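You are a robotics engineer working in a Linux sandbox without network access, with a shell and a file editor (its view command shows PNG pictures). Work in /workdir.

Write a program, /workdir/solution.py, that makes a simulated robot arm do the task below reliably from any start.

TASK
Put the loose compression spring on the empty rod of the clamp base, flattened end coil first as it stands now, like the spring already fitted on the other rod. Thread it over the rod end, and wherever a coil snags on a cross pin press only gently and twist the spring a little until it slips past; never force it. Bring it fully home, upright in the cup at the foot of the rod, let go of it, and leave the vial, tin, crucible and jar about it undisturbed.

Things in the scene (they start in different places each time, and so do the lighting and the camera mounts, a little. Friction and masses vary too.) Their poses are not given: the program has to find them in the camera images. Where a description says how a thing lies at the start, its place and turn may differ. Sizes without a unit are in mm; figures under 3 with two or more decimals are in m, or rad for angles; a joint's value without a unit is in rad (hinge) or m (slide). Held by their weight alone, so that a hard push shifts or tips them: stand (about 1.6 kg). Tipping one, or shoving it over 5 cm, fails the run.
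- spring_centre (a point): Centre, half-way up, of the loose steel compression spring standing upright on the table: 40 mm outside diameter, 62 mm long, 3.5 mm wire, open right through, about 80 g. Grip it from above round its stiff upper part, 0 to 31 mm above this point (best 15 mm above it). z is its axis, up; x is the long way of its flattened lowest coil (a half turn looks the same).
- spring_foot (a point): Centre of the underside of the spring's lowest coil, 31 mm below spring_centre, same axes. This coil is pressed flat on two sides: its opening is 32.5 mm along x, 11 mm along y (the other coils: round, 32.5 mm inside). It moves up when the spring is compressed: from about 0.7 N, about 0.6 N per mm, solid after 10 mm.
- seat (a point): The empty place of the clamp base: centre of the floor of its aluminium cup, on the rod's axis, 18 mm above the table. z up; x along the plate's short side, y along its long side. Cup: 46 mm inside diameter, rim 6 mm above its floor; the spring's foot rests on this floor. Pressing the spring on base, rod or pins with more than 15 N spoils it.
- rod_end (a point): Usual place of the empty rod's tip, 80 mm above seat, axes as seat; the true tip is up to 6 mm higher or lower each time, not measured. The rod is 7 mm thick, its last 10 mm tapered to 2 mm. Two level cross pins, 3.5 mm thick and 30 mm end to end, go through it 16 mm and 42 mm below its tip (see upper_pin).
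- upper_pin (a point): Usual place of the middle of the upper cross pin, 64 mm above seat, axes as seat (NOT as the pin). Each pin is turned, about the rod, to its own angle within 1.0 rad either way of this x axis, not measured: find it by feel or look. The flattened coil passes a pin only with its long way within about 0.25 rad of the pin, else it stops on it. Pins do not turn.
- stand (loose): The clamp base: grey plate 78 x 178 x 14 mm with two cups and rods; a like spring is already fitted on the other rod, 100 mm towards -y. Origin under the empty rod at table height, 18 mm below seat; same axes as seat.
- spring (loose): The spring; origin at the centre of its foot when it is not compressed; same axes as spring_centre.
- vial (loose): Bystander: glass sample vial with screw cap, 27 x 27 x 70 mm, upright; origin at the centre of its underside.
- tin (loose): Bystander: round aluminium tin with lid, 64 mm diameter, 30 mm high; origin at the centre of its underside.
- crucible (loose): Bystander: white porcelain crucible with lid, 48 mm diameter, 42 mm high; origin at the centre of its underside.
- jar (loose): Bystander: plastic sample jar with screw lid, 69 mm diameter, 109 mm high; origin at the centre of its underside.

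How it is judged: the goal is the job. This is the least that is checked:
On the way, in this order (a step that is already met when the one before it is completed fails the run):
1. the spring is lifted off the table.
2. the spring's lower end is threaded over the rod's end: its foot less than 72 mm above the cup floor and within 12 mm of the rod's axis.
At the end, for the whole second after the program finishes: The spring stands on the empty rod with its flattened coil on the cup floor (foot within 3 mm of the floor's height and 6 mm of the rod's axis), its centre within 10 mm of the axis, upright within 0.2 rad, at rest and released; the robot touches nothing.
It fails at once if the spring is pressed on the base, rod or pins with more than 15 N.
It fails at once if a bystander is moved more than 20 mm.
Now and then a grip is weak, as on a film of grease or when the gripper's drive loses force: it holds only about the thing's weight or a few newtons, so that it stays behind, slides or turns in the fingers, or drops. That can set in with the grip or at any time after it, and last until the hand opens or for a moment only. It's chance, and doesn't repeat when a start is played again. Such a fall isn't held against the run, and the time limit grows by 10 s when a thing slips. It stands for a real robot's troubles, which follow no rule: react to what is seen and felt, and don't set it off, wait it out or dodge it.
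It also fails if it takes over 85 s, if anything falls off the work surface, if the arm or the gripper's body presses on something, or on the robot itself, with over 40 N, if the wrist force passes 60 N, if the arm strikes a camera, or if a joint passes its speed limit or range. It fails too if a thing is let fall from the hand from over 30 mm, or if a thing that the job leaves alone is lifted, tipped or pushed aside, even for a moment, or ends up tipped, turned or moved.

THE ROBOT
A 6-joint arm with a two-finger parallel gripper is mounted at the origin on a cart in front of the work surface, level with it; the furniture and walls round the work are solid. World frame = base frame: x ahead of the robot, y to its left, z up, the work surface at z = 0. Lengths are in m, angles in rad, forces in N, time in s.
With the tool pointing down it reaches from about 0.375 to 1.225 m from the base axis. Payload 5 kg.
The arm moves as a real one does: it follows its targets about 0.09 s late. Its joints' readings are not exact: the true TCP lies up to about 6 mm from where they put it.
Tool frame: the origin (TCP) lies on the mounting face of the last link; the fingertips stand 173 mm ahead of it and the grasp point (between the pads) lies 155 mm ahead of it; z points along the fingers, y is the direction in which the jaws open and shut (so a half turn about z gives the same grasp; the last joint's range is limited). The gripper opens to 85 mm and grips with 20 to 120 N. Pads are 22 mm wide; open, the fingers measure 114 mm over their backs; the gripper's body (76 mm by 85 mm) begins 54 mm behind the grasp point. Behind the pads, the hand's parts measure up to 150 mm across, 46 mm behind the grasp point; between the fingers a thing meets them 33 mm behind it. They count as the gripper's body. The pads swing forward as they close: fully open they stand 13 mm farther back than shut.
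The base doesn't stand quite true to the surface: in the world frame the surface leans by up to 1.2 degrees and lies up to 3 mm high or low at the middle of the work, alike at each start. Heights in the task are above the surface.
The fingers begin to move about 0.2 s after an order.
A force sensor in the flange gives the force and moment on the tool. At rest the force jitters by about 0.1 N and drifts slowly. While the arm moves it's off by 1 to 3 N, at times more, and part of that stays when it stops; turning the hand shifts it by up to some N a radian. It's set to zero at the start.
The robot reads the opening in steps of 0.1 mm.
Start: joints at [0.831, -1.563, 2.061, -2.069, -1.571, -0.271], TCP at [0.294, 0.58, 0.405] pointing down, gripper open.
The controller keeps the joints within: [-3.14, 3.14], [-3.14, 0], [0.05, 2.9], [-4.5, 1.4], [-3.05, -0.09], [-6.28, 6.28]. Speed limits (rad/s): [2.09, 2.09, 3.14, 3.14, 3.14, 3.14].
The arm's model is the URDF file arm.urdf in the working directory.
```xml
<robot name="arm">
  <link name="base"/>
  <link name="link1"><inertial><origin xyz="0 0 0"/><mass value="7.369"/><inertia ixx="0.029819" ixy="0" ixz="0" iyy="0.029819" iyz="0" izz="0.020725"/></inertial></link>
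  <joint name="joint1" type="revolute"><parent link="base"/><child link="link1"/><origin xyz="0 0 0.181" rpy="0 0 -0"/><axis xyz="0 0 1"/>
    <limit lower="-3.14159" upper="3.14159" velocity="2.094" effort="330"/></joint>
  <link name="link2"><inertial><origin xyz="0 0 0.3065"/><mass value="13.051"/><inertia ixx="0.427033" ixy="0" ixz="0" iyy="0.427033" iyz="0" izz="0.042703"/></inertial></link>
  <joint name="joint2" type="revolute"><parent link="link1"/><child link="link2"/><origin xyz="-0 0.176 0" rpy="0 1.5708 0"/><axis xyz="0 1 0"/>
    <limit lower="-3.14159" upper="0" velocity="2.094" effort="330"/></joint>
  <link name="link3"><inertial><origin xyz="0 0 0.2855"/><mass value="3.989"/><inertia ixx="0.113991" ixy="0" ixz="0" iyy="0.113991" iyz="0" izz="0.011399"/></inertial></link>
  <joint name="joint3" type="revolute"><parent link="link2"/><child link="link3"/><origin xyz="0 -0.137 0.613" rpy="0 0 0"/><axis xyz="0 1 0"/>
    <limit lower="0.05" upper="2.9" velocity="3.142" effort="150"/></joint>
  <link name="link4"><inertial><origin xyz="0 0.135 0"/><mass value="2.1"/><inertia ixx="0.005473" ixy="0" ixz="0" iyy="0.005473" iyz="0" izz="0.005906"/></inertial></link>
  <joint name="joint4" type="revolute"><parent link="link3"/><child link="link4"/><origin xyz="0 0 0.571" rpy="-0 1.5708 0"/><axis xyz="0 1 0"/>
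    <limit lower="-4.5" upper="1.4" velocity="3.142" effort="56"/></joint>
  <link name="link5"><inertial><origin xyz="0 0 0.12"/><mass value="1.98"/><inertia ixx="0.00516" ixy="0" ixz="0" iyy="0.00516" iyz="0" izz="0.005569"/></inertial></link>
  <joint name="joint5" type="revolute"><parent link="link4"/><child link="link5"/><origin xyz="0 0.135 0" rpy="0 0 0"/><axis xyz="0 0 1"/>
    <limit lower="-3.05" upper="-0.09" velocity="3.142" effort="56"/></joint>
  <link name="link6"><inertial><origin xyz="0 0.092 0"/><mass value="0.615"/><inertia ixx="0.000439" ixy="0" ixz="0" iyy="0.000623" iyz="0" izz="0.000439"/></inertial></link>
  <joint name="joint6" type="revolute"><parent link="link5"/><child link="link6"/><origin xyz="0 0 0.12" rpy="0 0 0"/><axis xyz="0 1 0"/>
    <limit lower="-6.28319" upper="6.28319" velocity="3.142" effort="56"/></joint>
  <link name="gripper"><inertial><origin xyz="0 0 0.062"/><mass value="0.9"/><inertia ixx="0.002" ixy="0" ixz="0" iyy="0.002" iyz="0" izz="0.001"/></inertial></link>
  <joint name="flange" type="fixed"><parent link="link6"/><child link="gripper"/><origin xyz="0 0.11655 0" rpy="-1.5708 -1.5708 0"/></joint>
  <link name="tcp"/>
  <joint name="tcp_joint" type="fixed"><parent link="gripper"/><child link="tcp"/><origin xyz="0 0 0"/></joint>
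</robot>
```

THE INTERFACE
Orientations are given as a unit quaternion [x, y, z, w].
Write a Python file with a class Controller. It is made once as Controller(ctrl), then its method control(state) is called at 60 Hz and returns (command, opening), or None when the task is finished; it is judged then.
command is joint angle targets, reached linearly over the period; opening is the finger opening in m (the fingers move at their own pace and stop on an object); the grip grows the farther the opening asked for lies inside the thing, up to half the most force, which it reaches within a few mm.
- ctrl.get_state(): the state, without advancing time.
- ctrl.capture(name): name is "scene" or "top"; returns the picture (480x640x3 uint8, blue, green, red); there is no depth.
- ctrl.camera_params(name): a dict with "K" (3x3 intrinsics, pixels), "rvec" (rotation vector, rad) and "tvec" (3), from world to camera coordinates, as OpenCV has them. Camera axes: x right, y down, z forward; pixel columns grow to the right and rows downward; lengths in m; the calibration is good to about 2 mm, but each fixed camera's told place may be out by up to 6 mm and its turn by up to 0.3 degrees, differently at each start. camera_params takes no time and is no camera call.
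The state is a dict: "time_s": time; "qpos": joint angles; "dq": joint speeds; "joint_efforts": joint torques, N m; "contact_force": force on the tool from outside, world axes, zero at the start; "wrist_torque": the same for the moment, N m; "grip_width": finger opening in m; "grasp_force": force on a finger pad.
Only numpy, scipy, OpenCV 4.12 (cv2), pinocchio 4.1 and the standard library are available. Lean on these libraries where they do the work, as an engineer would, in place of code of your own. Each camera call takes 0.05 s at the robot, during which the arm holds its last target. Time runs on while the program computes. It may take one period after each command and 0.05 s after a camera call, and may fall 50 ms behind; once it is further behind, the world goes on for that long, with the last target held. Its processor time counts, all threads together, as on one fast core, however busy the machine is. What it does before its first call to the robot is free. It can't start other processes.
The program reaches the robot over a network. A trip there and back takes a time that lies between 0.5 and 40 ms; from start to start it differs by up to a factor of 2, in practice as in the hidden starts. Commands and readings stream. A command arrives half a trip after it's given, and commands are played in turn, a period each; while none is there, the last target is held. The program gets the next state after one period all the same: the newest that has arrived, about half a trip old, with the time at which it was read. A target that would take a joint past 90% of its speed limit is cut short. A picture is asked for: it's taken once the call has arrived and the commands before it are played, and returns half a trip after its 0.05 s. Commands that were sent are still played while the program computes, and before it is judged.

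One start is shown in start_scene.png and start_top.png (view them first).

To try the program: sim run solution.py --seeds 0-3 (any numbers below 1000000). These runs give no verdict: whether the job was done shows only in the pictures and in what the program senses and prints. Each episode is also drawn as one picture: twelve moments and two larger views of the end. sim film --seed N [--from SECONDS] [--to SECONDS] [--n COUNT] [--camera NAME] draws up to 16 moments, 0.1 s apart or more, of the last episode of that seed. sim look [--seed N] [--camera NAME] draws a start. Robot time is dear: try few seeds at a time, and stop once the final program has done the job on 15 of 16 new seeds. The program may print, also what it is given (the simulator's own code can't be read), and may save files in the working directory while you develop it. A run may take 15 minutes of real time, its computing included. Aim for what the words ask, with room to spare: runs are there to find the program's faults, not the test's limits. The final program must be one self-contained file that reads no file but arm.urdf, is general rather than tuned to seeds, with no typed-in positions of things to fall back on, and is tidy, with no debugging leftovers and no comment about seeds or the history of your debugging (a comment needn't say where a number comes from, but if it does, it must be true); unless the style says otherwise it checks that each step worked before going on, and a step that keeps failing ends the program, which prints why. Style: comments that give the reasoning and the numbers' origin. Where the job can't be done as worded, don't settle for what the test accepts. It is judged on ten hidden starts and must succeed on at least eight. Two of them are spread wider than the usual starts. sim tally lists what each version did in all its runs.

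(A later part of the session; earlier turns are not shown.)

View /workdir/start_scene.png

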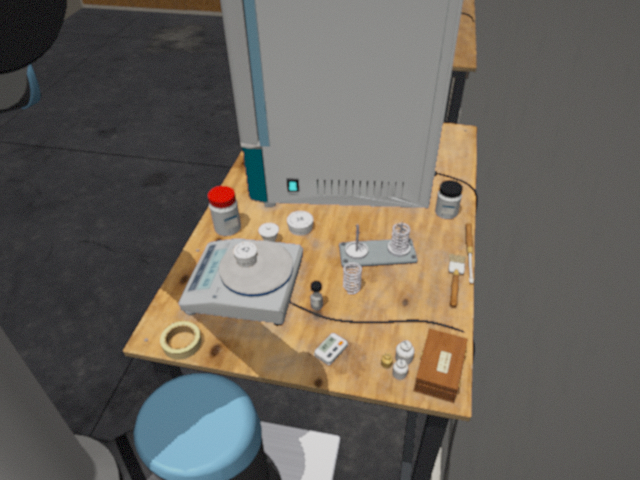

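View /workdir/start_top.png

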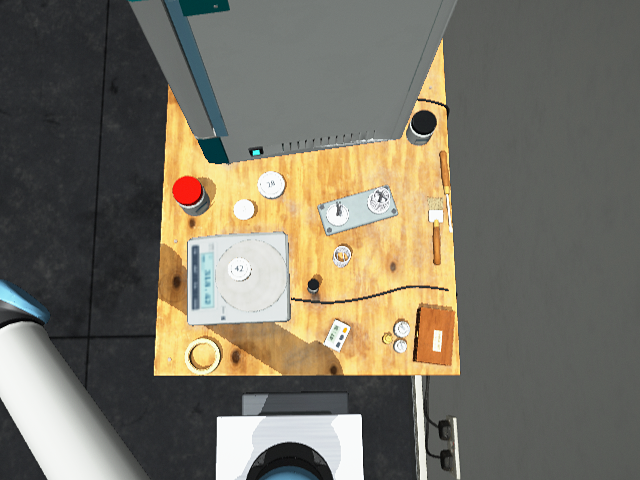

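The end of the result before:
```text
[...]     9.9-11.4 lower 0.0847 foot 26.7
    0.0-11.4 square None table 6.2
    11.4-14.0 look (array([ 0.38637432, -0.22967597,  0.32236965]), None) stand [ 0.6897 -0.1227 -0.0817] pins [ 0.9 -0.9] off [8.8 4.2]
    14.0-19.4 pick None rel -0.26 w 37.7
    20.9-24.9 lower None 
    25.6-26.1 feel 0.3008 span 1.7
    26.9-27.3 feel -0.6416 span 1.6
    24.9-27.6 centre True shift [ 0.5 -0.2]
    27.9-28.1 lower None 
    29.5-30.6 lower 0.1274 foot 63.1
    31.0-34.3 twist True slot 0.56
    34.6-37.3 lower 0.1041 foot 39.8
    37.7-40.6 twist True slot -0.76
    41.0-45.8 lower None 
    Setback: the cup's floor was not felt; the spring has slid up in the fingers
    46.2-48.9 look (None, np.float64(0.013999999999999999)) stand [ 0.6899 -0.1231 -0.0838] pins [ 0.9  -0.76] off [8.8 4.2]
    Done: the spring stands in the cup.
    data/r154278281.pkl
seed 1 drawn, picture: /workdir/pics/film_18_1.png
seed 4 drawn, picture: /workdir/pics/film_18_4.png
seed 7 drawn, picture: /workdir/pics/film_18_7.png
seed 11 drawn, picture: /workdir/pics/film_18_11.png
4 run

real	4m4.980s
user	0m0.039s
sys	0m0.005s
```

```bash
cd /workdir; python3 plot.py data/r154278281.pkl 18 46.2 z.png;python3 plot.py data/r160959245.pkl 22 46 z2.png; python3 plot.py data/r138214585.pkl 20 44.2 z3.png
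```

View /workdir/z.png

View /workdir/z2.png

View /workdir/z3.png

View /workdir/pics/film_18_11.png

View /workdir/pics/film_18_4.png

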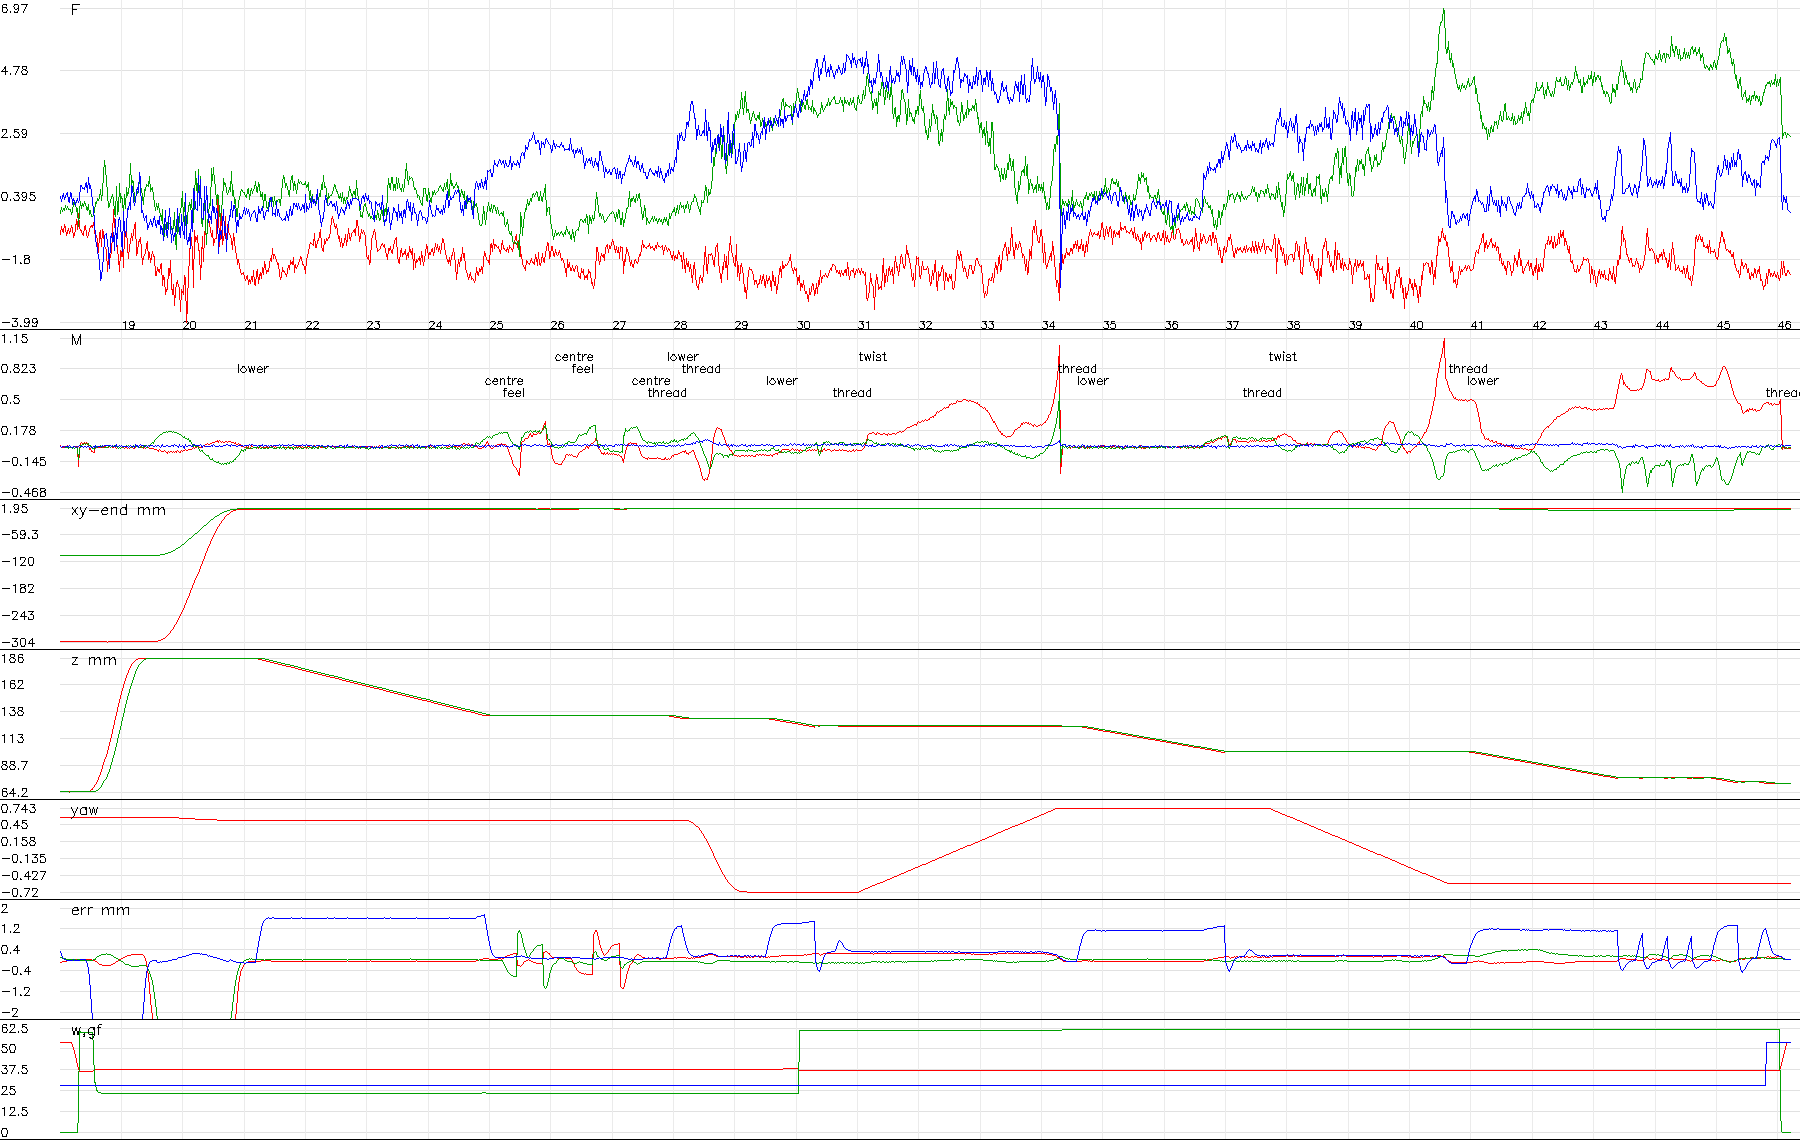

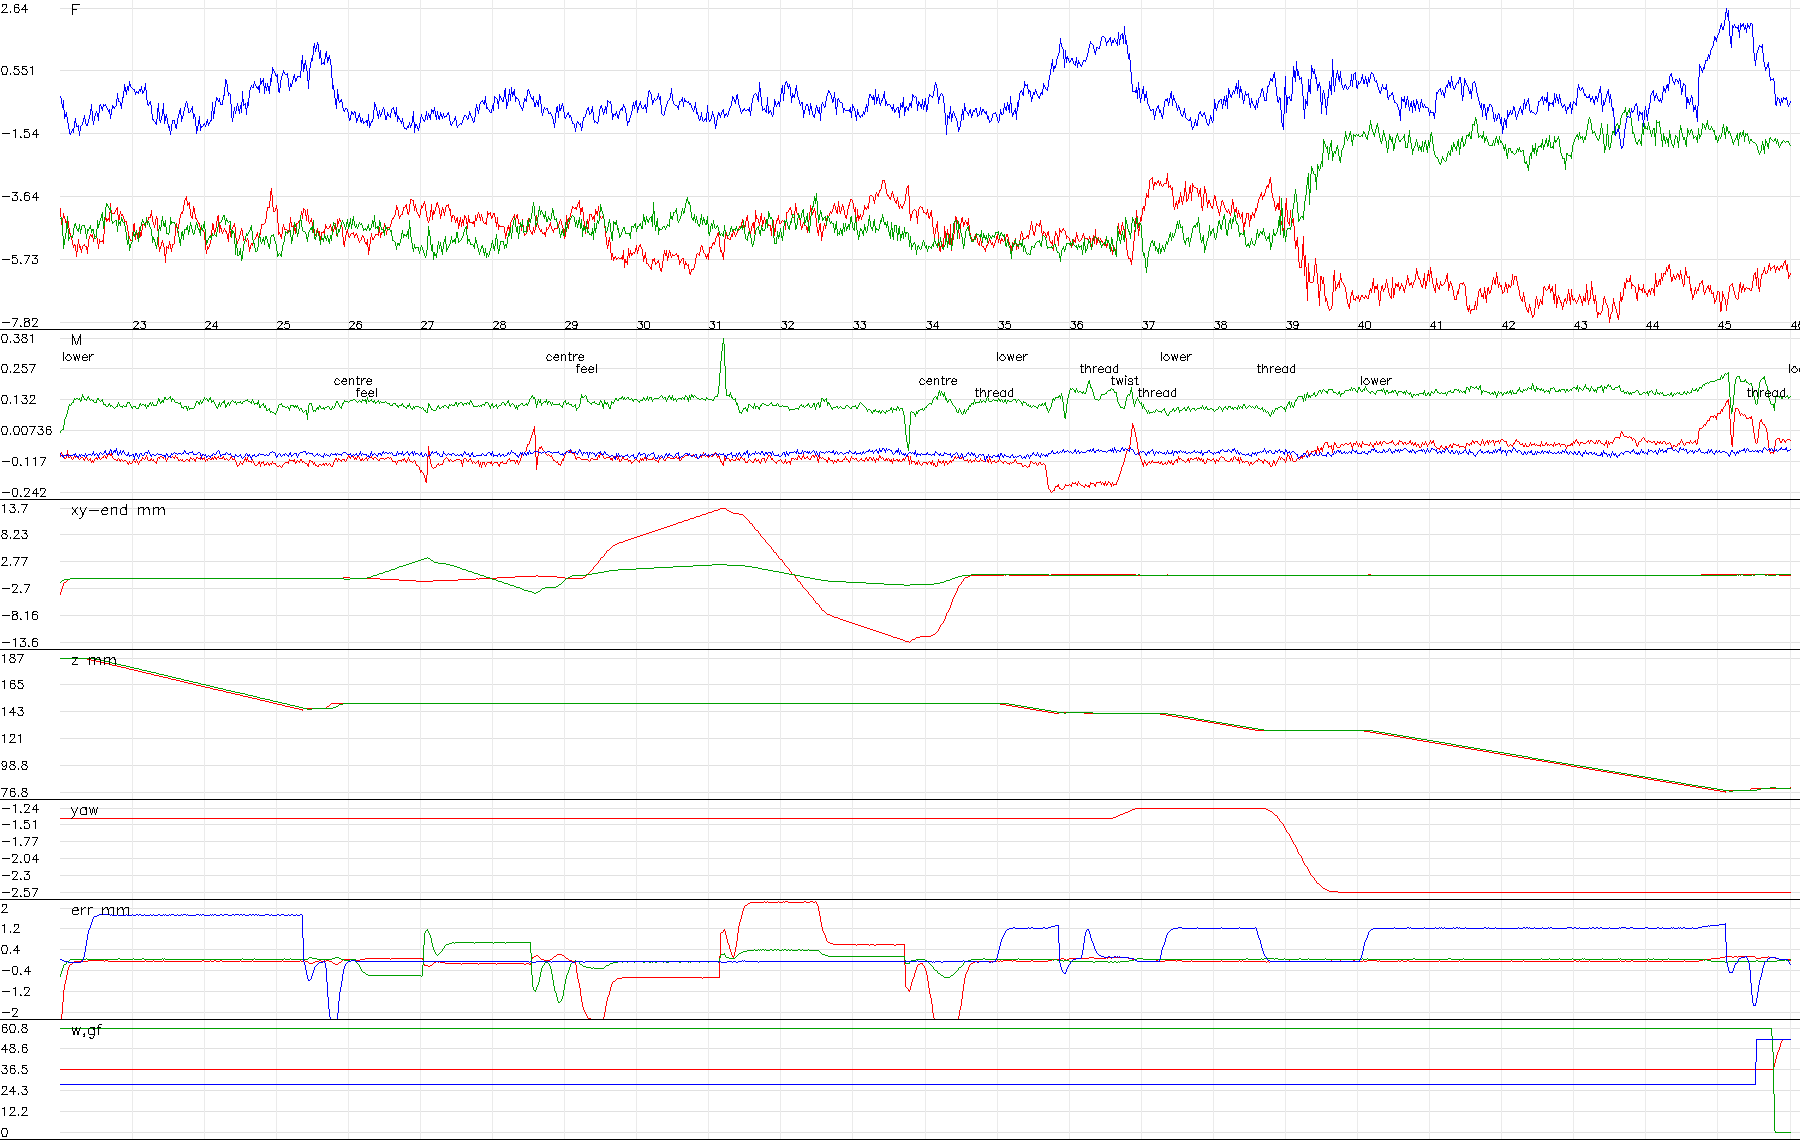

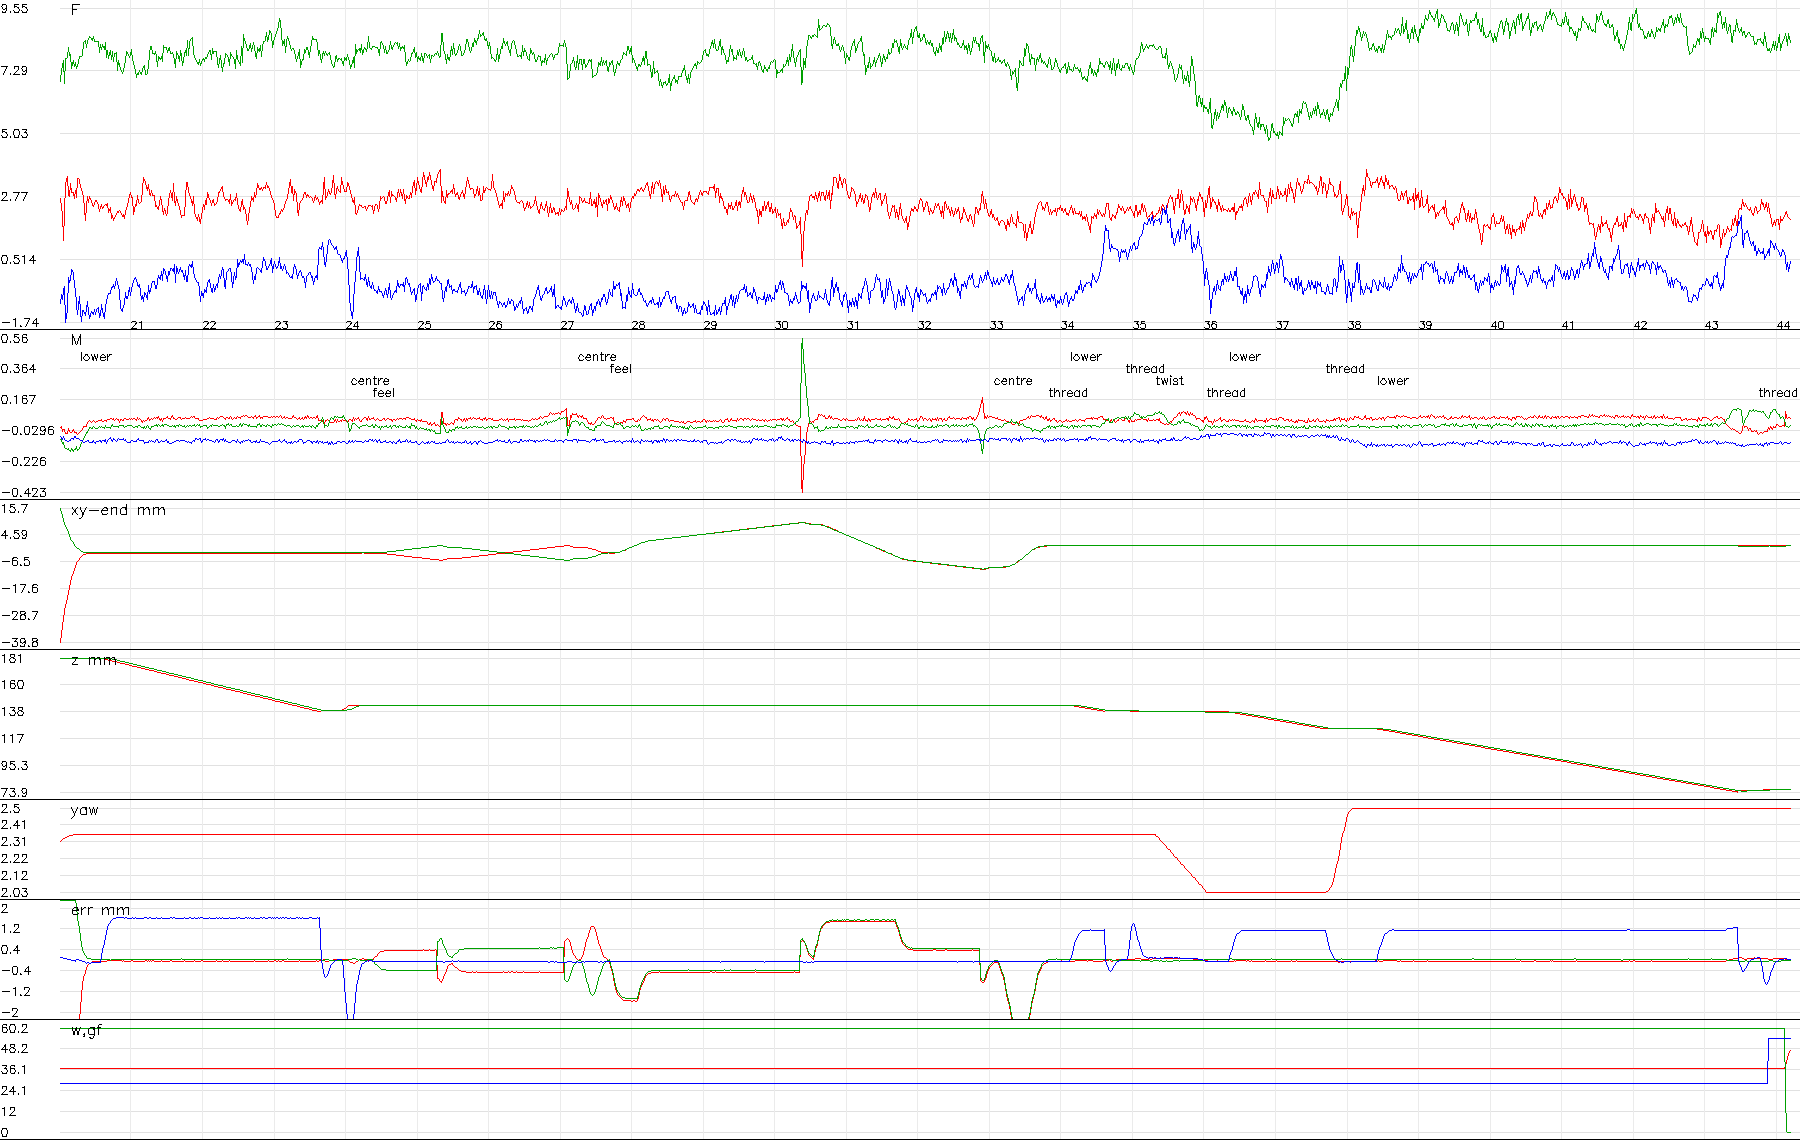

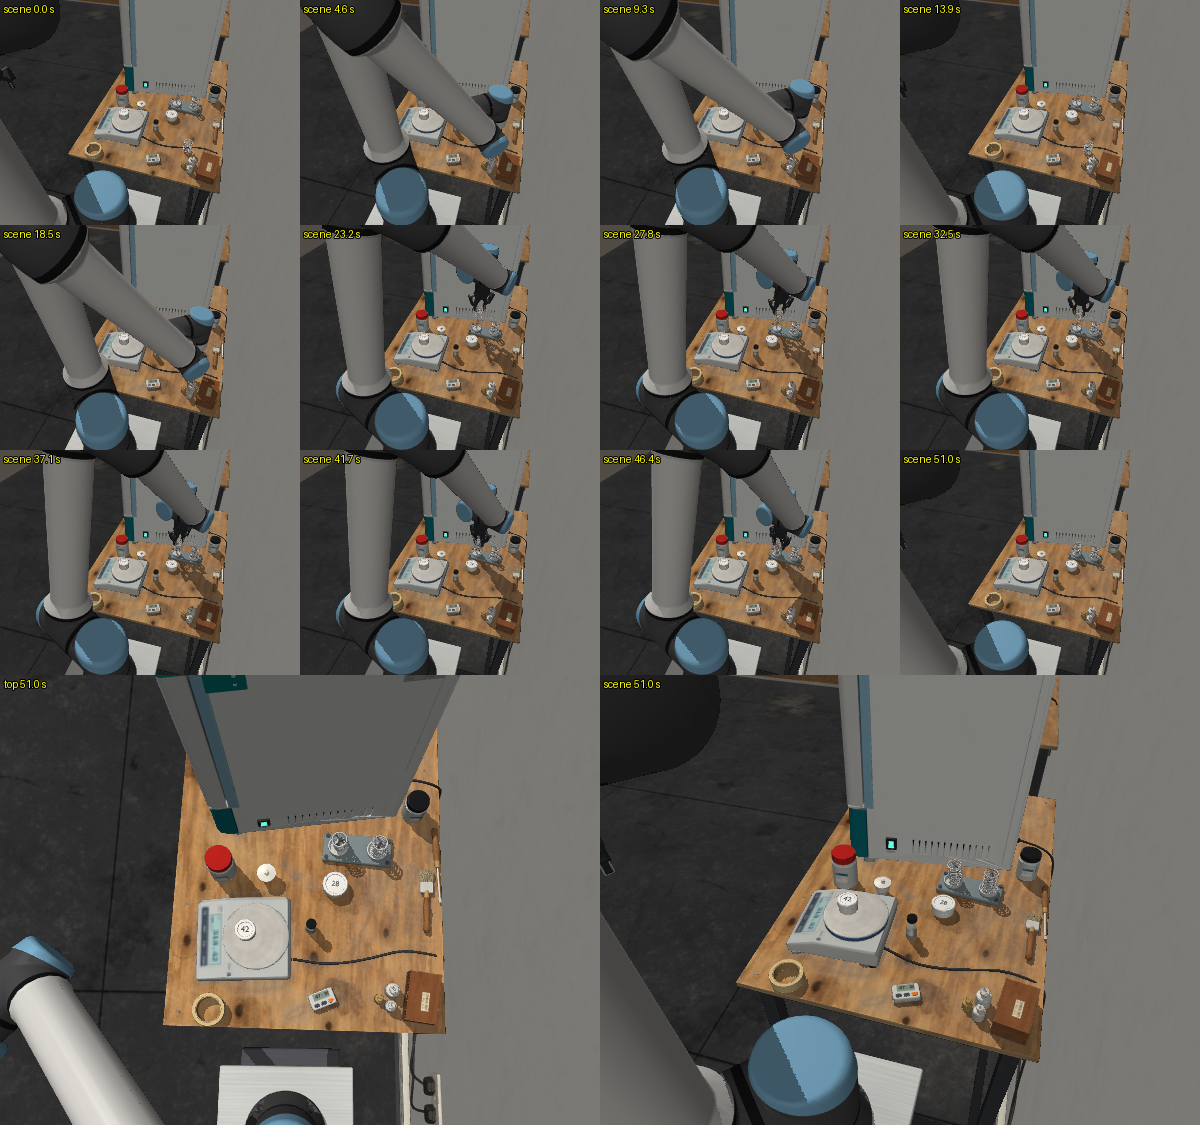

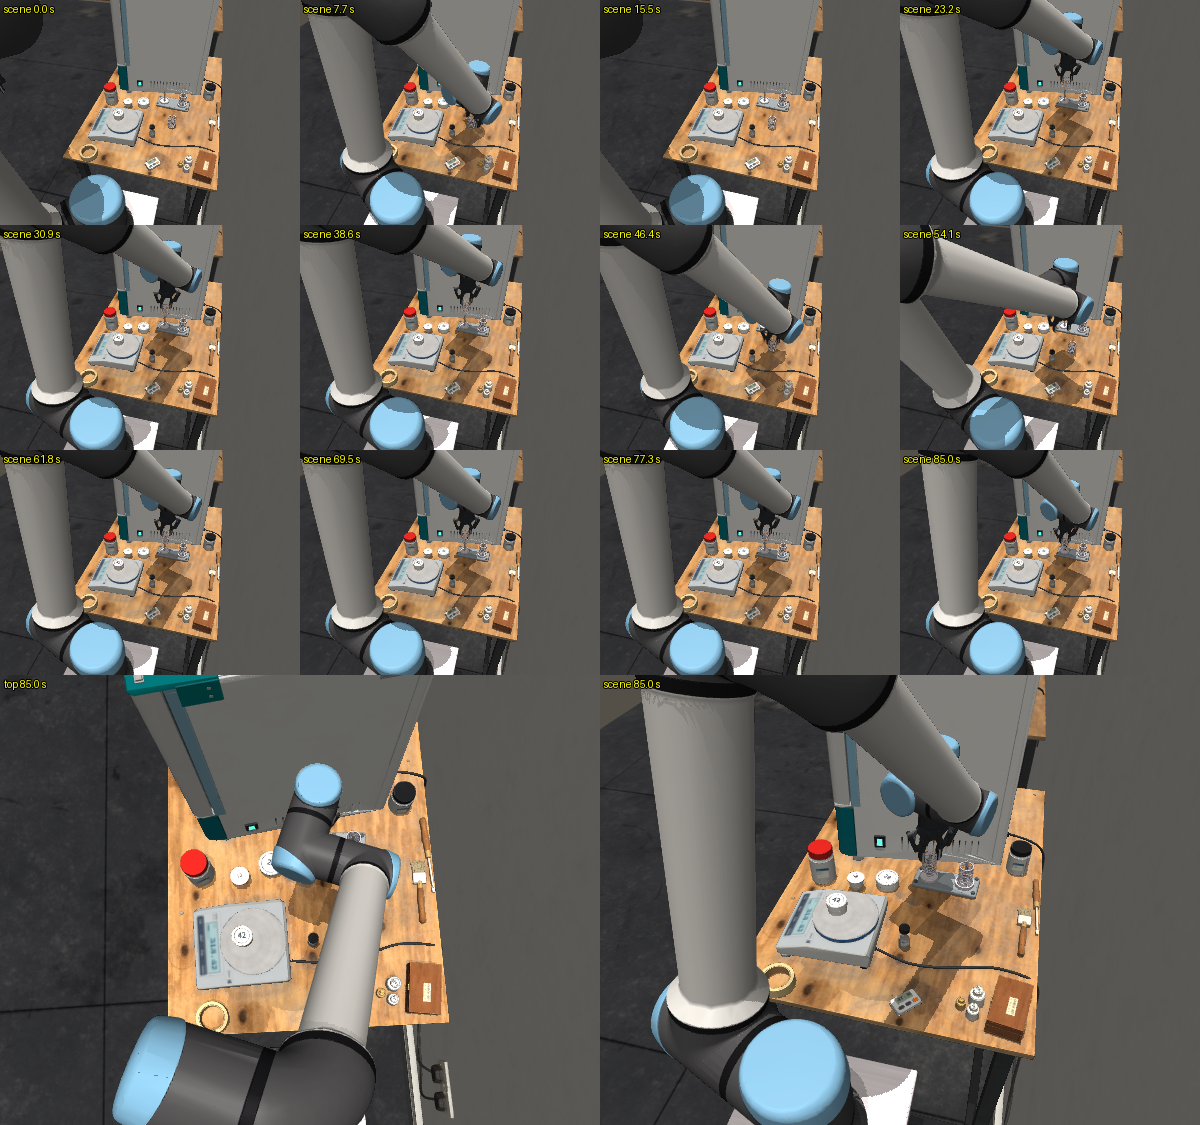

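```bash
cd /workdir; cat > t3.py <<'E'
import pickle,numpy as np
for fn in ('data/r160959245.pkl','data/r138214585.pkl','data/e1799217356069487036.pkl'):
    log=pickle.load(open(fn,'rb'))[0]; A=np.array([l[1] for l in log])
    still=np.r_[np.zeros(20,bool),(np.abs(A[20:,1:5]-A[:-20,1:5]).max(1)<.006)]
    m=A[still,12]+1j*A[still,13]; e=np.exp(1j*A[still,4]); w=np.ones(len(m),bool)
    for _ in range(4):
        c=np.linalg.lstsq(np.c_[e,e*0+1][w],m[w],rcond=None)[0]; r=m-c[0]*e-c[1]; w=abs(r)<max(.07,np.percentile(abs(r),70))
    print(fn,c.round(3),'resid pct',np.percentile(abs(r),[50,75,90]).round(3))
    # contact ramp
    t=A[:,0]; i=np.argmin(A[:,7]+(t<25)); 
E
python3 t3.py
```

```text
data/r160959245.pkl [-0.04 -0.072j -0.035+0.082j] resid pct [0.018 0.029 0.059]
data/r138214585.pkl [-0.033+0.014j  0.03 +0.033j] resid pct [0.012 0.02  0.059]
data/e1799217356069487036.pkl [ 0.091-0.324j -0.326+0.078j] resid pct [0.023 0.044 0.216]
```

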